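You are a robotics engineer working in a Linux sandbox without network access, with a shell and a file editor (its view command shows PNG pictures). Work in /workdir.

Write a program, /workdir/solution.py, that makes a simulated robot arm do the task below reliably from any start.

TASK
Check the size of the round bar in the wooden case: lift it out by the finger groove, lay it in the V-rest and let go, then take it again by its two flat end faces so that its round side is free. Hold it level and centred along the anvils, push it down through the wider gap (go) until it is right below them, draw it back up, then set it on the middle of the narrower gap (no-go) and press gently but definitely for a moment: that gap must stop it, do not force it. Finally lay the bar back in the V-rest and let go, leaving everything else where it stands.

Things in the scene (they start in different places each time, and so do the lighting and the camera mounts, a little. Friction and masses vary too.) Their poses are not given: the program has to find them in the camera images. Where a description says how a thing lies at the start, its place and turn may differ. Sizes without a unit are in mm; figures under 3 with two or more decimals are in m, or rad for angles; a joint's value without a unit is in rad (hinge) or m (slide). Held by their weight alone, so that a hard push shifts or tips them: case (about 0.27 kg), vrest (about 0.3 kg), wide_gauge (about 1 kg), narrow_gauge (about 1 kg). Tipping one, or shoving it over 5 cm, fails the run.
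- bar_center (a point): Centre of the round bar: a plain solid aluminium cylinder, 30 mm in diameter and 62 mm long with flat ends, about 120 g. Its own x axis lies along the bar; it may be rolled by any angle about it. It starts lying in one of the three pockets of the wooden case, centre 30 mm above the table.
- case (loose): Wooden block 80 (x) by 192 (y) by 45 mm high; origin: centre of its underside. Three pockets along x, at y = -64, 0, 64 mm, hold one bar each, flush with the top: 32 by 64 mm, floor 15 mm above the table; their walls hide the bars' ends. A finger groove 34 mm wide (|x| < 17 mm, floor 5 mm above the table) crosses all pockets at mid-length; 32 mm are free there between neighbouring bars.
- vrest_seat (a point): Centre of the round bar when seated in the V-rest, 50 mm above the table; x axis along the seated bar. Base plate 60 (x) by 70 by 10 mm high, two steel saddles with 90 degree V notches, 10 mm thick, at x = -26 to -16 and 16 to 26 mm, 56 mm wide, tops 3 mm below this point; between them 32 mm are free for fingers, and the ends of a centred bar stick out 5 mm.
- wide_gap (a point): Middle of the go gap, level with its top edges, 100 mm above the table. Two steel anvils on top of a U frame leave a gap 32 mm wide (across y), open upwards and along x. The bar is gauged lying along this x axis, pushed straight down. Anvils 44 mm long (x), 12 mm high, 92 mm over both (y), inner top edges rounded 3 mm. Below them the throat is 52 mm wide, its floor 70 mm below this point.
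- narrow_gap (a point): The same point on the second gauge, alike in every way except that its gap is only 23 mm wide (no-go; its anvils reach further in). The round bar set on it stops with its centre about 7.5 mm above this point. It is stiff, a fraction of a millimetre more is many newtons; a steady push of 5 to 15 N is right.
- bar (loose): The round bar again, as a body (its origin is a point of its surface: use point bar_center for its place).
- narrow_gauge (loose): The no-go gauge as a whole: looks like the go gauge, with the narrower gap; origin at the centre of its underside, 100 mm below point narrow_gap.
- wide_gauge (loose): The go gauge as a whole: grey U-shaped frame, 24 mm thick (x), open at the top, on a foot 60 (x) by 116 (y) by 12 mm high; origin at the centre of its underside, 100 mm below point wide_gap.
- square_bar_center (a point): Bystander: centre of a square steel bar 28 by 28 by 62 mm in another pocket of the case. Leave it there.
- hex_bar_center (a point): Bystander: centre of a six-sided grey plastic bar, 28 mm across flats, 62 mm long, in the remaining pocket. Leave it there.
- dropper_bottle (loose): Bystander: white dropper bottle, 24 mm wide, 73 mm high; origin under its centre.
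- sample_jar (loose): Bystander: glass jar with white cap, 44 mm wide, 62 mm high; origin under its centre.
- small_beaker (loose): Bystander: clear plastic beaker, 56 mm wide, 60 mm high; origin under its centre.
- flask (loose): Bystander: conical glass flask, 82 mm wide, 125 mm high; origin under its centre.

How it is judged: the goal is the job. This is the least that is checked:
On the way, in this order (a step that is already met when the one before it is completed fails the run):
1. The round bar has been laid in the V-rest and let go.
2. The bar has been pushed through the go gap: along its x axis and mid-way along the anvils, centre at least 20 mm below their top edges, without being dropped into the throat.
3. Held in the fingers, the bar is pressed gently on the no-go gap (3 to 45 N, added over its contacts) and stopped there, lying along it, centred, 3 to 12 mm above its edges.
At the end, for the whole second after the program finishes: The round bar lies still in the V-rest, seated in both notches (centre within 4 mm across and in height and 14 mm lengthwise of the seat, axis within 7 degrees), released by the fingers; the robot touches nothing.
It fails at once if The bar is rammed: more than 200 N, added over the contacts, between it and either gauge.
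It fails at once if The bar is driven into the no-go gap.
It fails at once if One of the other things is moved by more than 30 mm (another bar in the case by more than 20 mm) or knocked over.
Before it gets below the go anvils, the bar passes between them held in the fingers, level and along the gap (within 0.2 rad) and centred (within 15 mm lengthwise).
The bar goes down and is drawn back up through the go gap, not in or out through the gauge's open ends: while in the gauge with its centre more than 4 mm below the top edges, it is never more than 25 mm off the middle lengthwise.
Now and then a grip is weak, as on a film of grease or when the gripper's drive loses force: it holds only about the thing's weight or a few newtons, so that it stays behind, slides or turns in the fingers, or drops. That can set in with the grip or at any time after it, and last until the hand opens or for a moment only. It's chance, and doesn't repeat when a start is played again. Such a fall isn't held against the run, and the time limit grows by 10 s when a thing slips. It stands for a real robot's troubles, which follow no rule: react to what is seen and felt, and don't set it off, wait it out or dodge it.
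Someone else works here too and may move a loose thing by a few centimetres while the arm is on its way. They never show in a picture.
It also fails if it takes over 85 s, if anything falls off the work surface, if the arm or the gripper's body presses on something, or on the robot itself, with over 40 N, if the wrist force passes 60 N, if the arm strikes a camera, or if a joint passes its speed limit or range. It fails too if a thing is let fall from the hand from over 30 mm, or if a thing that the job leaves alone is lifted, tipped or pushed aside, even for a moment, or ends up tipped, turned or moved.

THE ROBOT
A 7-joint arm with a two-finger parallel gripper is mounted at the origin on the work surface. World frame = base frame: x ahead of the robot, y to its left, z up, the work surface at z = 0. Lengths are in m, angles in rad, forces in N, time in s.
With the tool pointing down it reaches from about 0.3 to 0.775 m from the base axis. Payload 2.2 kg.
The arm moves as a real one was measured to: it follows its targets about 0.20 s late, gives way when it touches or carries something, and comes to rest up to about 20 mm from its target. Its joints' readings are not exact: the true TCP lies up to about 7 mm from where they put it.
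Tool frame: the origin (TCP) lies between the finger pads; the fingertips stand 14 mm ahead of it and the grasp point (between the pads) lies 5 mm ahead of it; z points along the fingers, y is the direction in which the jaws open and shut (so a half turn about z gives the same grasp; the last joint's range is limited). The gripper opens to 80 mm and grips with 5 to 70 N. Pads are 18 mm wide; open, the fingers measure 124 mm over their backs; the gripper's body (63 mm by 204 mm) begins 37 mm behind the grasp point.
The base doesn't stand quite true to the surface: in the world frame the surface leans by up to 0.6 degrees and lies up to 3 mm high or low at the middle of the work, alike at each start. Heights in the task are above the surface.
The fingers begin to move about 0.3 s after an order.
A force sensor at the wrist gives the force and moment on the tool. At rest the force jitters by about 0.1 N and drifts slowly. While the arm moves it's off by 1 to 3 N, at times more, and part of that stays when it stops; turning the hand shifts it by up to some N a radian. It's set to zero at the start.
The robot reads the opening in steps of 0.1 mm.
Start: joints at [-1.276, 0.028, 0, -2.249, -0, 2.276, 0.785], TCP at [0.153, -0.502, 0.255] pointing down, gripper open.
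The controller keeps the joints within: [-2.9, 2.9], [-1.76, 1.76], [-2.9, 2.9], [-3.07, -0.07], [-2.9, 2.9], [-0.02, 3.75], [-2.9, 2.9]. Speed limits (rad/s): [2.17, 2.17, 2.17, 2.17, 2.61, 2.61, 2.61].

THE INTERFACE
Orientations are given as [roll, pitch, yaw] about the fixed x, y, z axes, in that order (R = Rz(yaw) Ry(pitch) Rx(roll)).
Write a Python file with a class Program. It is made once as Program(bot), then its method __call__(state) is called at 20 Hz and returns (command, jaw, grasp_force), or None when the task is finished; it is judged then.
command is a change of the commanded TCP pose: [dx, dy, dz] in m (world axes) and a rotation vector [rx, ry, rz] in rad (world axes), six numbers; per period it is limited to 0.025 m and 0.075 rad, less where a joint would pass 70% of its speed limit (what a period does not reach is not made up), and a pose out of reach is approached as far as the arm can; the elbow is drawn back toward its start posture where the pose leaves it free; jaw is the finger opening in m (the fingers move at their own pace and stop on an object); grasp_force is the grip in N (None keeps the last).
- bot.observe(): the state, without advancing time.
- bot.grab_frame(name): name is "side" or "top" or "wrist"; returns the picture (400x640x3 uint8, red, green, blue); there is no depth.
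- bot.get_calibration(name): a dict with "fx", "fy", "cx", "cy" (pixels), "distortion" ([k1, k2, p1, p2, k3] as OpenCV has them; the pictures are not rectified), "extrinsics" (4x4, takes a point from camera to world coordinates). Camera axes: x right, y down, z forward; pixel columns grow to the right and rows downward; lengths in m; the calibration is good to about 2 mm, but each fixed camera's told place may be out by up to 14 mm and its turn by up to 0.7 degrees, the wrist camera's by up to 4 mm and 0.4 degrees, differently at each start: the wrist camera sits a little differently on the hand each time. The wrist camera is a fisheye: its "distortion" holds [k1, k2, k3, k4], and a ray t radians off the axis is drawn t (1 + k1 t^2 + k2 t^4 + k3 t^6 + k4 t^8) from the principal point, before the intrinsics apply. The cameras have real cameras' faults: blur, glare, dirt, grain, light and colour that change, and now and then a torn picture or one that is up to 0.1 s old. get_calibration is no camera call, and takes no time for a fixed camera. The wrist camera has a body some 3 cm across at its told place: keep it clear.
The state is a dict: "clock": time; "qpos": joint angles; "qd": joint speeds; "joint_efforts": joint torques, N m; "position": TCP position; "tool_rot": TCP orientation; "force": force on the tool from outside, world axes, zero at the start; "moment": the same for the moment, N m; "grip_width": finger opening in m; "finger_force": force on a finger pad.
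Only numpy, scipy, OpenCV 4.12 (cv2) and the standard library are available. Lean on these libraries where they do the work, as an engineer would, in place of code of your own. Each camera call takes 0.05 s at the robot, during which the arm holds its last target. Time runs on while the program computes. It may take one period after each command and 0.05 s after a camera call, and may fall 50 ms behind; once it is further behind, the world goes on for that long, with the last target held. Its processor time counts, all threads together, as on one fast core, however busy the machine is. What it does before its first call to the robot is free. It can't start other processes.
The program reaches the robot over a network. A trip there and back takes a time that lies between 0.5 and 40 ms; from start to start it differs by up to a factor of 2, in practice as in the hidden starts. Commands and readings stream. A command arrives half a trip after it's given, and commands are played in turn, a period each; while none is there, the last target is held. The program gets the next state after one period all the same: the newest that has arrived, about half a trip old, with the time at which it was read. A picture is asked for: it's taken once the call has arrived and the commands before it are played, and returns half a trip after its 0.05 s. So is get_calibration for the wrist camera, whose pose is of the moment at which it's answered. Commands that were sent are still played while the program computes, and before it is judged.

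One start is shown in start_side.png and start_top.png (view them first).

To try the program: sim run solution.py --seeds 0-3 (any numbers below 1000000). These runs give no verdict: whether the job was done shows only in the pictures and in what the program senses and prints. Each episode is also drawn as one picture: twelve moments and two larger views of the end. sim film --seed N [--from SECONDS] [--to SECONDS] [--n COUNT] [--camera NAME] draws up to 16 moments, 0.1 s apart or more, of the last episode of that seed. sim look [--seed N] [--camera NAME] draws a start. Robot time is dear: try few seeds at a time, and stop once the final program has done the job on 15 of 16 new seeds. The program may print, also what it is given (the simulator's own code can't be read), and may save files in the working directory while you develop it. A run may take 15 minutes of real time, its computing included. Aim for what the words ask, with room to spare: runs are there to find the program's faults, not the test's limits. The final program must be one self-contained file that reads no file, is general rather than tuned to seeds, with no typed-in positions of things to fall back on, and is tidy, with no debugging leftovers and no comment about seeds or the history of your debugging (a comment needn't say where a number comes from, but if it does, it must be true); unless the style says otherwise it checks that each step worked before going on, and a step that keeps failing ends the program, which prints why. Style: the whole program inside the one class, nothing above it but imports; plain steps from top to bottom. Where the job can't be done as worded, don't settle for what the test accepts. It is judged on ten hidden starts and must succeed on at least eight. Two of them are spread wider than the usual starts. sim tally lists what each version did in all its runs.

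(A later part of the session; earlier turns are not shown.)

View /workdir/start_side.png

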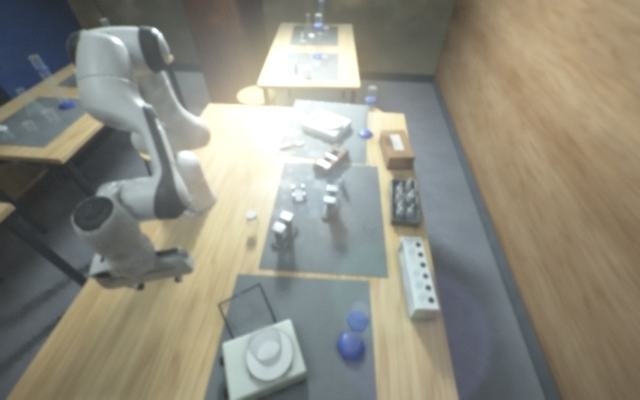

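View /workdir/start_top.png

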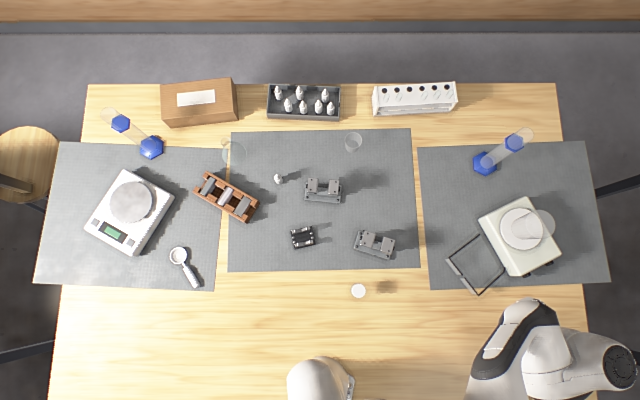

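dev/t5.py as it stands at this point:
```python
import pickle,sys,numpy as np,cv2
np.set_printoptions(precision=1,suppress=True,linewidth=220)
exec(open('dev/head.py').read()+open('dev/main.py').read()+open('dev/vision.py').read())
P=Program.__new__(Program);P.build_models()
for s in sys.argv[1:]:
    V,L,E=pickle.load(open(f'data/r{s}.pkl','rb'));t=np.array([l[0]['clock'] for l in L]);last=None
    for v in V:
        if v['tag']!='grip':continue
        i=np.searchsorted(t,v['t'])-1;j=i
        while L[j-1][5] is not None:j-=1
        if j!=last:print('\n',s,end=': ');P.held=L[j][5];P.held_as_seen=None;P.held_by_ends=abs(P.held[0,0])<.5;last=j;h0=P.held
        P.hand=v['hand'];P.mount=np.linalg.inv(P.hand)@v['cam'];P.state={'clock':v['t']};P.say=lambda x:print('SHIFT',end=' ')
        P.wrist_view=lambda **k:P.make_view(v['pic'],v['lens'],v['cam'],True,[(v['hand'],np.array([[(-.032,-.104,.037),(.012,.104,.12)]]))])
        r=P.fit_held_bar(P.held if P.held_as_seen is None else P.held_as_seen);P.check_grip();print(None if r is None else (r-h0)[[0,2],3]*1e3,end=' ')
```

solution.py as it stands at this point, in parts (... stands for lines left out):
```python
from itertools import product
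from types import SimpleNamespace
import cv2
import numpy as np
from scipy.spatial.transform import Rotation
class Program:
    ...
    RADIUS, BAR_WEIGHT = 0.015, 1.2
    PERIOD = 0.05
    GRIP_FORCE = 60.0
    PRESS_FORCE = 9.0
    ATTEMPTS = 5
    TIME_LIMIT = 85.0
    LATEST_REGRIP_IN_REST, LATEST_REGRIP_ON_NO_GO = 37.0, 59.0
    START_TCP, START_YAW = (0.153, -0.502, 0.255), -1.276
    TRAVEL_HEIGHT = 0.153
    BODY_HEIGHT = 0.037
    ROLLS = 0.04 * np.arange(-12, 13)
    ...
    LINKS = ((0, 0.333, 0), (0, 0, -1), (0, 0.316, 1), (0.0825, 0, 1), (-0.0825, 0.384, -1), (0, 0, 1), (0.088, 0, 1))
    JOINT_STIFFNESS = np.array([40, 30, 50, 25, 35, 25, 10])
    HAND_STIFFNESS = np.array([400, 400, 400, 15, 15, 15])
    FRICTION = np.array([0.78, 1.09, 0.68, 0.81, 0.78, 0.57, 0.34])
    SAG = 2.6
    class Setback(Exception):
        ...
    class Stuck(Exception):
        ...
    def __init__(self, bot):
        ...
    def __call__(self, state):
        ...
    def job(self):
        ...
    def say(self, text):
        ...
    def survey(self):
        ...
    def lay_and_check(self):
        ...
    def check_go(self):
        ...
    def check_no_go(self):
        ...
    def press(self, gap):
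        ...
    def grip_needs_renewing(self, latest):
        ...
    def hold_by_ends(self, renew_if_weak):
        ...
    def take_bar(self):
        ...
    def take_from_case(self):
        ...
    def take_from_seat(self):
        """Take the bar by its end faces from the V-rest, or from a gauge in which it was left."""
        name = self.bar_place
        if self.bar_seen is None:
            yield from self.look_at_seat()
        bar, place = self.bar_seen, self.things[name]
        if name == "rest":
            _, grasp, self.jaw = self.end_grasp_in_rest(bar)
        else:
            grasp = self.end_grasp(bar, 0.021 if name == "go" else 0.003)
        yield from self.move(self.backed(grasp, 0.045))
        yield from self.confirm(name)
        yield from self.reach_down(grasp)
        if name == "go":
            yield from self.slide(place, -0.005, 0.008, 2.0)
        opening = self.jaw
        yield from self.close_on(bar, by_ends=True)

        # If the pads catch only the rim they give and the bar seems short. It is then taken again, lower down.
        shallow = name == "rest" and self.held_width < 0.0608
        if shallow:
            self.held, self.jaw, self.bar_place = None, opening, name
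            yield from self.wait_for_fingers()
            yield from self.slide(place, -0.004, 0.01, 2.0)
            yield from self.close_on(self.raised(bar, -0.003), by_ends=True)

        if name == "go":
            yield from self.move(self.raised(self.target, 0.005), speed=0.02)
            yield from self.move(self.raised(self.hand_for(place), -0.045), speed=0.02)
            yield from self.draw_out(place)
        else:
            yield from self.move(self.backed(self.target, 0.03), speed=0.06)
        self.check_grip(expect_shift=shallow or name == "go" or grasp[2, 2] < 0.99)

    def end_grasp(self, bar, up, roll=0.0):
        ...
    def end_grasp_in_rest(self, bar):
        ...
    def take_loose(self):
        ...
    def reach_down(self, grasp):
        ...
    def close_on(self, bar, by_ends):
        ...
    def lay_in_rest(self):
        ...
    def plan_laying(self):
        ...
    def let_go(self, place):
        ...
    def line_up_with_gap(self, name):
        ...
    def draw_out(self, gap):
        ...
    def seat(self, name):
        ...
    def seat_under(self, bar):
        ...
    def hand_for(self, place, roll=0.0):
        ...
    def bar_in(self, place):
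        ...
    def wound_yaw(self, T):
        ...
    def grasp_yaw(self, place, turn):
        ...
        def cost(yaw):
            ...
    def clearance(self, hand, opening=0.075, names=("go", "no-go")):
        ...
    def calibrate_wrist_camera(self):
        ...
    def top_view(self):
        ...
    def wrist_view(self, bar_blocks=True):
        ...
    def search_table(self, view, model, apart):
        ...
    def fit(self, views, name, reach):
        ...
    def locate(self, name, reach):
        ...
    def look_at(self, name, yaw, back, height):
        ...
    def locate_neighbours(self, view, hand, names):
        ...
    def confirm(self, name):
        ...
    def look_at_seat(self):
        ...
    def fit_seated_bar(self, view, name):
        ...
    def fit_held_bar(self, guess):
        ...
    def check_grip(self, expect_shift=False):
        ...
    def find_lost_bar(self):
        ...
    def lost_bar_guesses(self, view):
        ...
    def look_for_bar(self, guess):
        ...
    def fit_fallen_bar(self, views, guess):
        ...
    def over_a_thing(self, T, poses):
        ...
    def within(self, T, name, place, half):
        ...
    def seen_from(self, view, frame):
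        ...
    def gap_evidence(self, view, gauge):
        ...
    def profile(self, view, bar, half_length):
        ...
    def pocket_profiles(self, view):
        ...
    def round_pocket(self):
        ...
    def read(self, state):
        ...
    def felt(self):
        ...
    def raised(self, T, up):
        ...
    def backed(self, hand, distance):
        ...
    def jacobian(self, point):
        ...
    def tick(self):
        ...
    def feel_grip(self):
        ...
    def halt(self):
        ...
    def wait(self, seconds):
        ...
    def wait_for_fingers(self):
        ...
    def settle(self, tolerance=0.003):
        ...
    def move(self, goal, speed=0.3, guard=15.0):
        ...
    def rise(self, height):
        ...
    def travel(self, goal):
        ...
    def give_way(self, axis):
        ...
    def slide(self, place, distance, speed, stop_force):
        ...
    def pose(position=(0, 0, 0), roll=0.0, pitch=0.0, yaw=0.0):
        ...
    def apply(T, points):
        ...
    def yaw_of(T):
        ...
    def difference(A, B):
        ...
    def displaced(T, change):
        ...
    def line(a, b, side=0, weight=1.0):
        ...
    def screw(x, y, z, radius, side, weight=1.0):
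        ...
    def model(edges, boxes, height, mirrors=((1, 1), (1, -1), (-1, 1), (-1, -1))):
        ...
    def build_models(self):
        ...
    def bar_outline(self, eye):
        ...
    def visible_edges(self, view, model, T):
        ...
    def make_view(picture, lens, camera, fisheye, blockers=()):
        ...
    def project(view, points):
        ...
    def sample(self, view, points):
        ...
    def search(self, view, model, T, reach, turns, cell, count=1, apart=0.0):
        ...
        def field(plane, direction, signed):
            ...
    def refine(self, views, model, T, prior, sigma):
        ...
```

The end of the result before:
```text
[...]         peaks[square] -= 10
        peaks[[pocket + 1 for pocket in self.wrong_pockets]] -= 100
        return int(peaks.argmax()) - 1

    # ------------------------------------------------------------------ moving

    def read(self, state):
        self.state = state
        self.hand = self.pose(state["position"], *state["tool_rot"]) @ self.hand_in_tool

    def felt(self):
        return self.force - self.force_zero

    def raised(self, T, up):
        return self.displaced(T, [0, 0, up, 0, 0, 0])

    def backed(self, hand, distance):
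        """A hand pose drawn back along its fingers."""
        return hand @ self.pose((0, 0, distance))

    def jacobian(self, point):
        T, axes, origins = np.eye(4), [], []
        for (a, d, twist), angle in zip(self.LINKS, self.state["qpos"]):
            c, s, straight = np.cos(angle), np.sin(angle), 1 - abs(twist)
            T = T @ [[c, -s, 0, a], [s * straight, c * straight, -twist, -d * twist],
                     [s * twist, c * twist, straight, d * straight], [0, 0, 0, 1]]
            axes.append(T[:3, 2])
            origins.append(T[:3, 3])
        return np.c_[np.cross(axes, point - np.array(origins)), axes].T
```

```bash
cd /workdir && python3 - <<'E'
m=open('dev/main.py').read()
a='''            grasp = self.end_grasp(bar, 0.021 if name == "go" else 0.003)
'''
assert a in m
m=m.replace(a,'''            rest_is_cramped = self.end_grasp_in_rest(self.things["rest"])[0] < 0
            grasp = self.end_grasp(bar, 0.021 if name == "go" else 0.016 if rest_is_cramped else 0.003)
''')
open('dev/main.py','w').write(m)
E
cat dev/head.py dev/main.py dev/vision.py > solution.py; md5sum solution.py; sim run solution.py --seeds 127-132 | tee dev/f1.log | sed 's/(forces smoothed.*limit)//' | grep -v -e printed: -e drawn; sim tally | tail -1
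```

```text
723bfe26fe306f2dad6a5f68e5214a16  solution.py
seed 127: ran (53.63 s, 1.62 s of it while the program computed)
  peaks : {'wrist_N': 7.56, 'joint_speed': 0.56}
      0.0 s  done: look over the table
     21.6 s  done: lay the bar in the V-rest
     35.1 s  done: pass the go gap
     43.1 s  done: press on the no-go gap
     52.3 s  done: lay the bar back in the V-rest
seed 128: ran (54.27 s, 1.77 s of it while the program computed)
  peaks : {'wrist_N': 9.74, 'joint_speed': 0.56}
      0.0 s  done: look over the table
     21.6 s  done: lay the bar in the V-rest
     34.9 s  done: pass the go gap
     43.2 s  done: press on the no-go gap
     53.0 s  done: lay the bar back in the V-rest
seed 129: ran (52.81 s, 1.63 s of it while the program computed)
  peaks : {'wrist_N': 8.78, 'joint_speed': 0.64}
      0.1 s  done: look over the table
     20.8 s  done: lay the bar in the V-rest
     34.0 s  done: pass the go gap
     41.7 s  done: press on the no-go gap
     51.5 s  done: lay the bar back in the V-rest
seed 130: ran (61.73 s, 2.43 s of it while the program computed)
  peaks : {'wrist_N': 8.08, 'joint_speed': 0.53}; upsets: ['vrest was moved 34 mm at 3.0 s']
      0.0 s  done: look over the table
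      9.1 s  the grip has weakened to 11 N
      9.7 s  setback: the bar slipped from the fingers
     29.1 s  done: lay the bar in the V-rest
     43.0 s  done: pass the go gap
     50.9 s  done: press on the no-go gap
     60.4 s  done: lay the bar back in the V-rest
seed 131: ran (54.33 s, 1.49 s of it while the program computed)
  peaks : {'wrist_N': 7.2, 'joint_speed': 0.55}
      0.0 s  done: look over the table
     22.1 s  done: lay the bar in the V-rest
     35.9 s  done: pass the go gap
     43.8 s  done: press on the no-go gap
     53.0 s  done: lay the bar back in the V-rest
seed 132: ran (53.85 s, 2.0 s of it while the program computed)
  peaks : {'wrist_N': 9.68, 'joint_speed': 0.55}
      0.0 s  done: look over the table
      9.5 s  the grip has weakened to 45 N
     21.2 s  done: lay the bar in the V-rest
     34.9 s  done: pass the go gap
     42.9 s  done: press on the no-go gap
     52.5 s  done: lay the bar back in the V-rest
6 run
version 23, solution.py as it stands: 6 runs, on seeds 127-132; peak wrist force 10 N, highest fall 0 mm, largest shift of a thing to be left alone 2 mm
```

```bash
cd /workdir && sim run solution.py --seeds 133-137 | tee dev/f2.log | sed 's/(forces smoothed.*limit)//' | grep -v -e printed: -e drawn; sim tally | tail -1
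```

```text
seed 133: ran (55.03 s, 1.57 s of it while the program computed)
  peaks : {'wrist_N': 7.97, 'joint_speed': 0.57}; upsets: ['vrest was moved 21 mm at 3.2 s']
      0.1 s  done: look over the table
     22.0 s  done: lay the bar in the V-rest
     35.4 s  done: pass the go gap
     44.7 s  done: press on the no-go gap
     53.7 s  done: lay the bar back in the V-rest
seed 134: ran (55.11 s, 1.72 s of it while the program computed)
  peaks : {'wrist_N': 7.64, 'joint_speed': 0.56}; upsets: ['vrest was moved 31 mm at 2.9 s']
      0.0 s  done: look over the table
     21.4 s  done: lay the bar in the V-rest
     35.6 s  done: pass the go gap
     44.4 s  done: press on the no-go gap
     53.8 s  done: lay the bar back in the V-rest
seed 135: ran (55.1 s, 1.56 s of it while the program computed)
  peaks : {'wrist_N': 7.15, 'joint_speed': 0.56}
      0.0 s  done: look over the table
     21.8 s  done: lay the bar in the V-rest
     34.9 s  done: pass the go gap
     44.0 s  done: press on the no-go gap
     53.8 s  done: lay the bar back in the V-rest
seed 136: ran (58.12 s, 2.03 s of it while the program computed)
  peaks : {'wrist_N': 7.83, 'joint_speed': 0.62}; upsets: ['vrest was moved 29 mm at 3.4 s']
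      0.0 s  done: look over the table
     11.0 s  the grip has weakened to 19 N
     14.9 s  the bar has shifted by 0 mm in the fingers
     22.8 s  done: lay the bar in the V-rest
     39.0 s  done: pass the go gap
     47.6 s  done: press on the no-go gap
     56.8 s  done: lay the bar back in the V-rest
seed 137: ran (58.85 s, 1.83 s of it while the program computed)
  peaks : {'wrist_N': 7.55, 'joint_speed': 0.57}; upsets: ['vrest was moved 26 mm at 2.8 s']
      0.0 s  done: look over the table
     22.7 s  done: lay the bar in the V-rest
     37.6 s  done: pass the go gap
     48.2 s  done: press on the no-go gap
     57.5 s  done: lay the bar back in the V-rest
5 run
version 23, solution.py as it stands: 11 runs, on seeds 127-137; peak wrist force 10 N, highest fall 2 mm, largest shift of a thing to be left alone 2 mm
```

```bash
cd /workdir && sim run solution.py --seeds 138-142 | tee dev/f3.log | sed 's/(forces smoothed.*limit)//' | grep -v -e printed: -e drawn; sim tally | tail -1
python3 - <<'E'
import re,cv2,numpy as np
F=re.findall(r'seed (\d+) drawn, picture: (\S+)',''.join(open(f'dev/f{i}.log').read() for i in (1,2,3)))
A=[];B=[]
for s,f in F:
    im=cv2.imread(f);a=cv2.resize(im[800:980,180:420],None,fx=2,fy=2,interpolation=cv2.INTER_CUBIC);b=im[740:1040,700:1120].copy()
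    for x in (a,b):cv2.putText(x,s,(5,25),0,.8,(0,0,255),2)
    A.append(a);B.append(b)
for T,n in ((A,'p'),(B,'p2')):cv2.imwrite(f'pics/{n}.png',np.vstack([np.hstack(T[i:i+4]) for i in range(0,16,4)]))
E
```

View /workdir/pics/p.png

View /workdir/pics/p2.png

```text
seed 138: ran (55.33 s, 1.57 s of it while the program computed)
  peaks : {'wrist_N': 7.5, 'joint_speed': 0.55}
      0.0 s  done: look over the table
     11.0 s  the grip has weakened to 30 N
     21.9 s  done: lay the bar in the V-rest
     35.7 s  done: pass the go gap
     44.0 s  done: press on the no-go gap
     54.0 s  done: lay the bar back in the V-rest
seed 139: ran (54.98 s, 1.77 s of it while the program computed)
  peaks : {'wrist_N': 7.77, 'joint_speed': 0.54}
      0.0 s  done: look over the table
     21.2 s  done: lay the bar in the V-rest
     34.4 s  done: pass the go gap
     43.3 s  done: press on the no-go gap
     53.7 s  done: lay the bar back in the V-rest
seed 140: ran (53.28 s, 2.0 s of it while the program computed)
  peaks : {'wrist_N': 7.67, 'joint_speed': 0.54}; upsets: ['vrest was moved 17 mm at 3.2 s']
      0.0 s  done: look over the table
     21.6 s  done: lay the bar in the V-rest
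     34.5 s  done: pass the go gap
     42.0 s  done: press on the no-go gap
     52.0 s  done: lay the bar back in the V-rest
seed 141: ran (59.51 s, 2.58 s of it while the program computed)
  peaks : {'wrist_N': 9.21, 'joint_speed': 0.46}; upsets: ['vrest was moved 33 mm at 3.4 s']
      0.0 s  done: look over the table
     25.1 s  done: lay the bar in the V-rest
     38.6 s  done: pass the go gap
     48.2 s  done: press on the no-go gap
     58.2 s  done: lay the bar back in the V-rest
seed 142: ran (54.56 s, 1.65 s of it while the program computed)
  peaks : {'wrist_N': 9.78, 'joint_speed': 0.46}
      0.0 s  done: look over the table
      9.0 s  the grip has weakened to 17 N
     21.7 s  done: lay the bar in the V-rest
     35.3 s  done: pass the go gap
     43.5 s  done: press on the no-go gap
     53.2 s  done: lay the bar back in the V-rest
5 run
version 23, solution.py as it stands: 16 runs, on seeds 127-142; peak wrist force 10 N, highest fall 2 mm, largest shift of a thing to be left alone 2 mm
```

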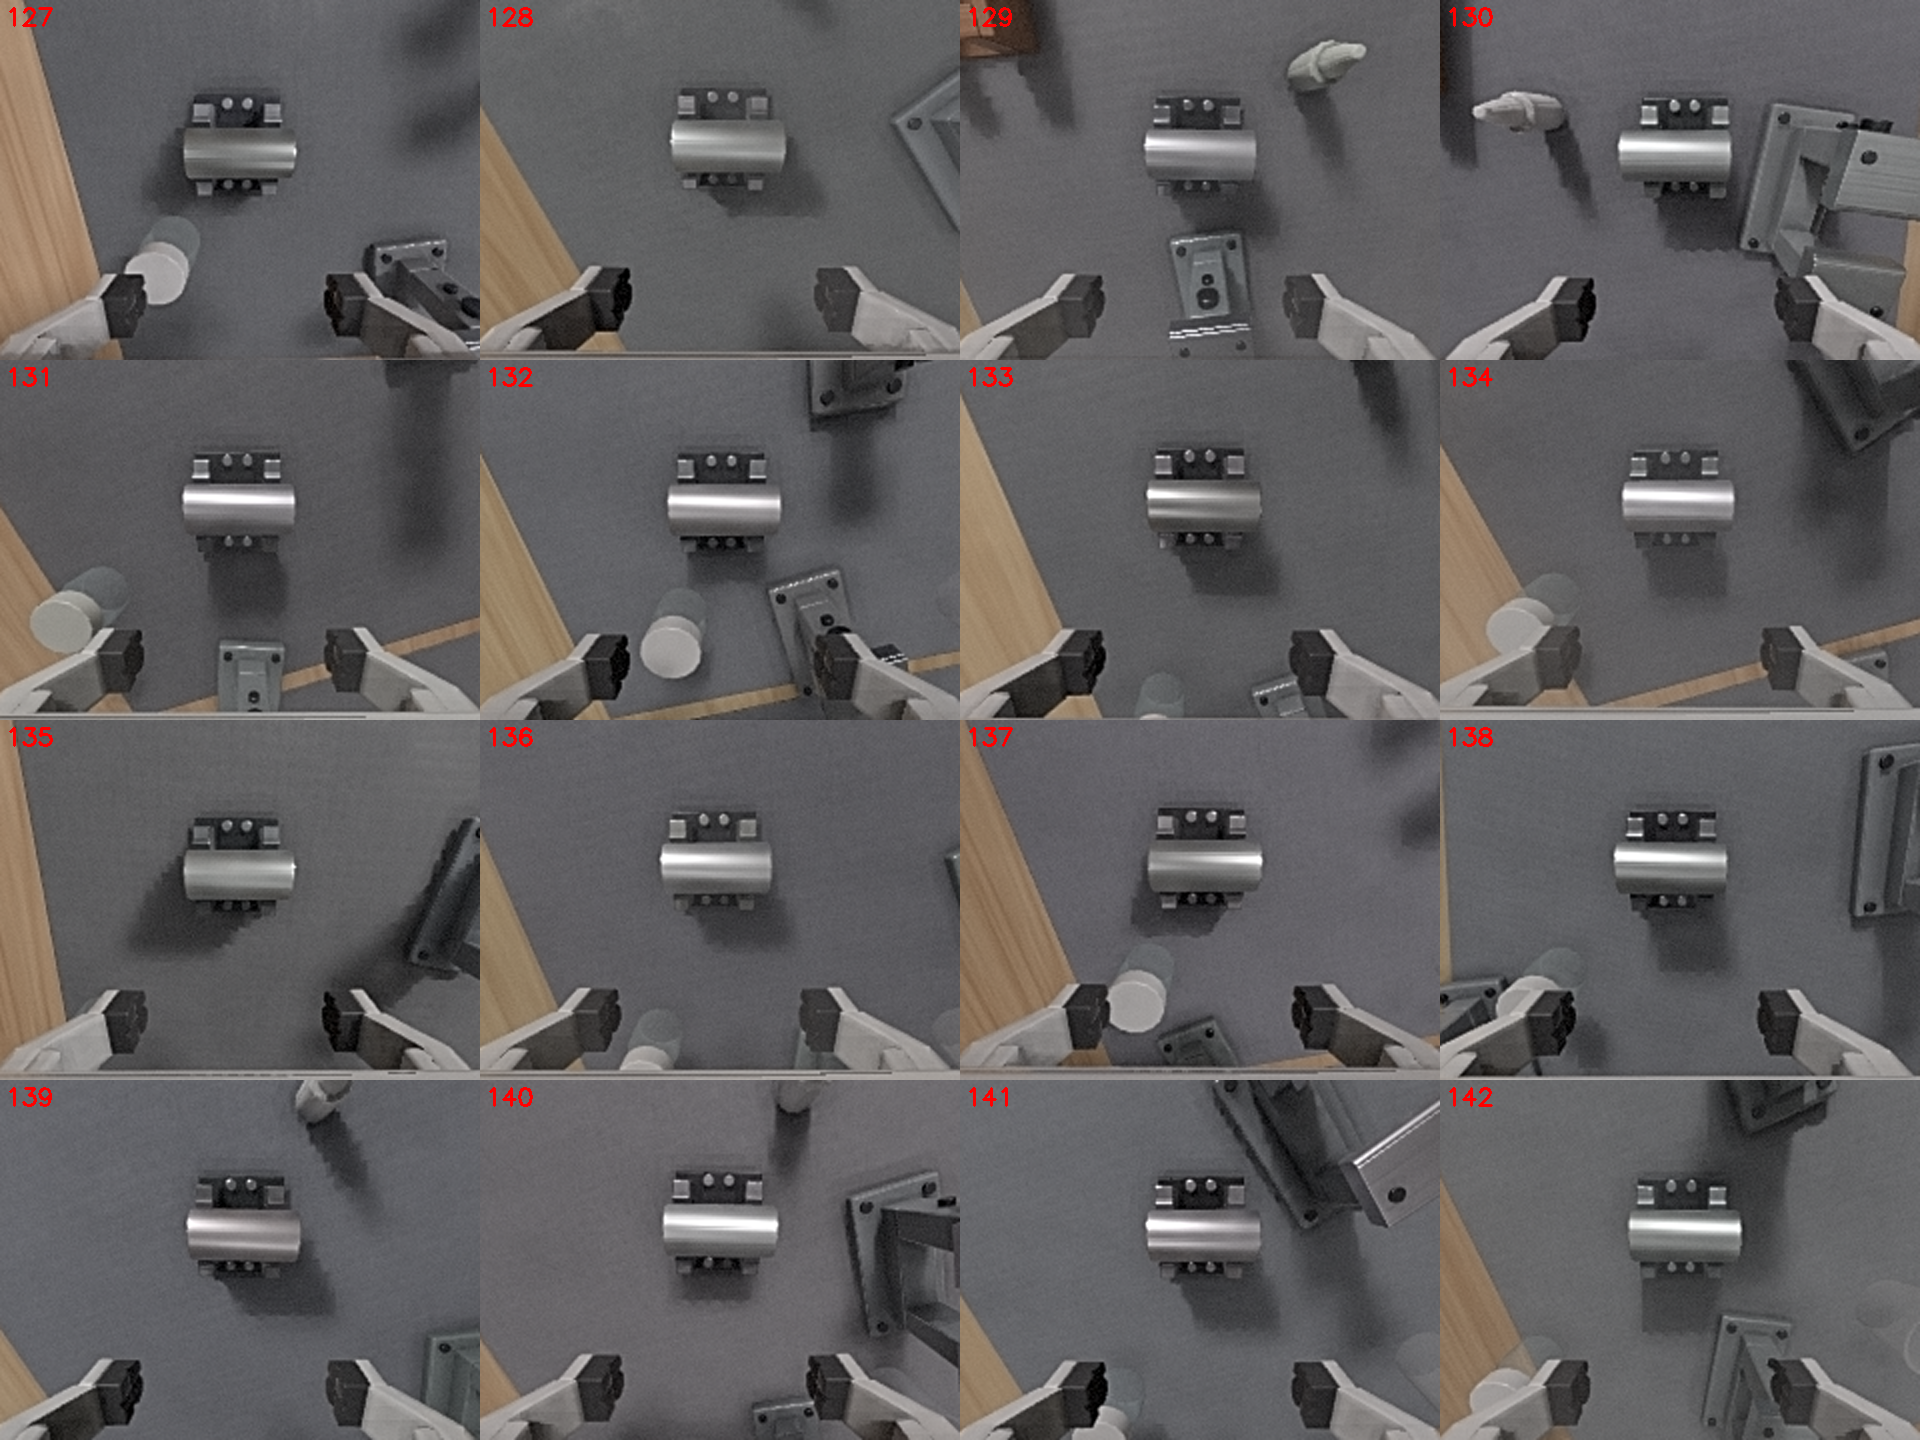

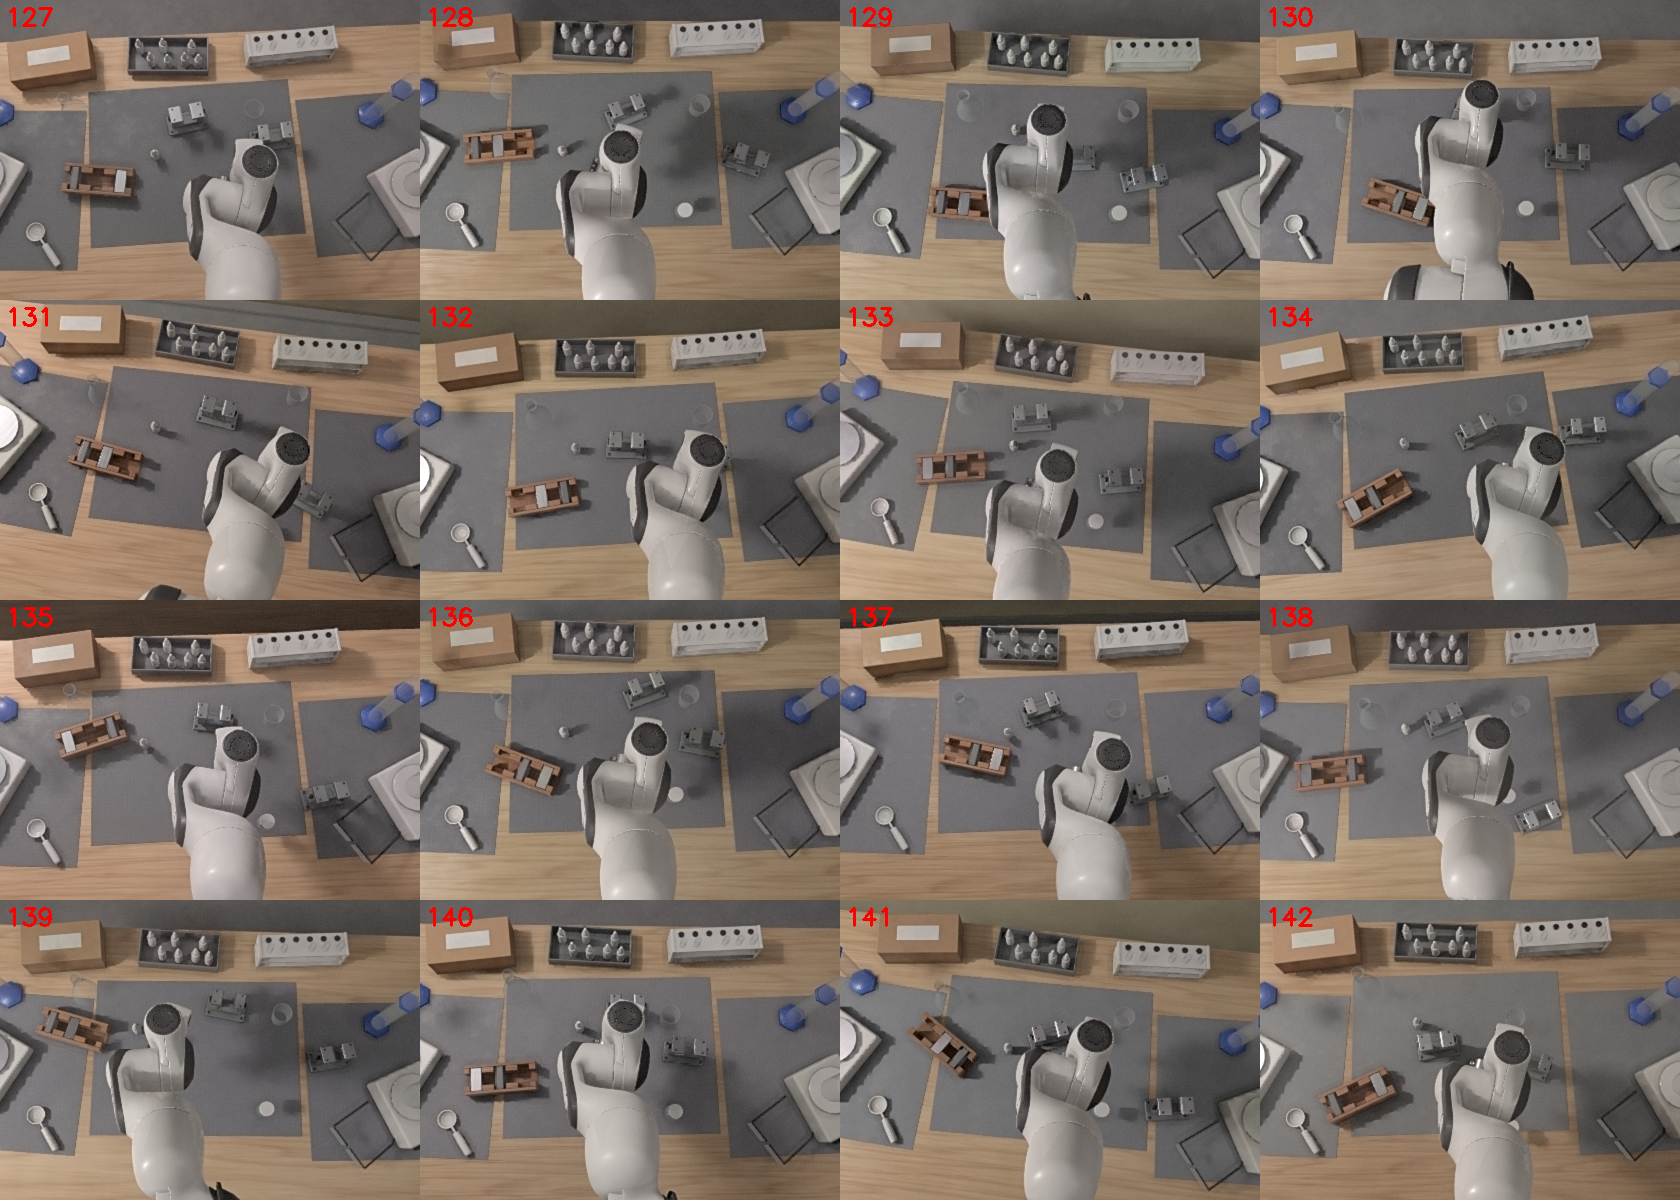

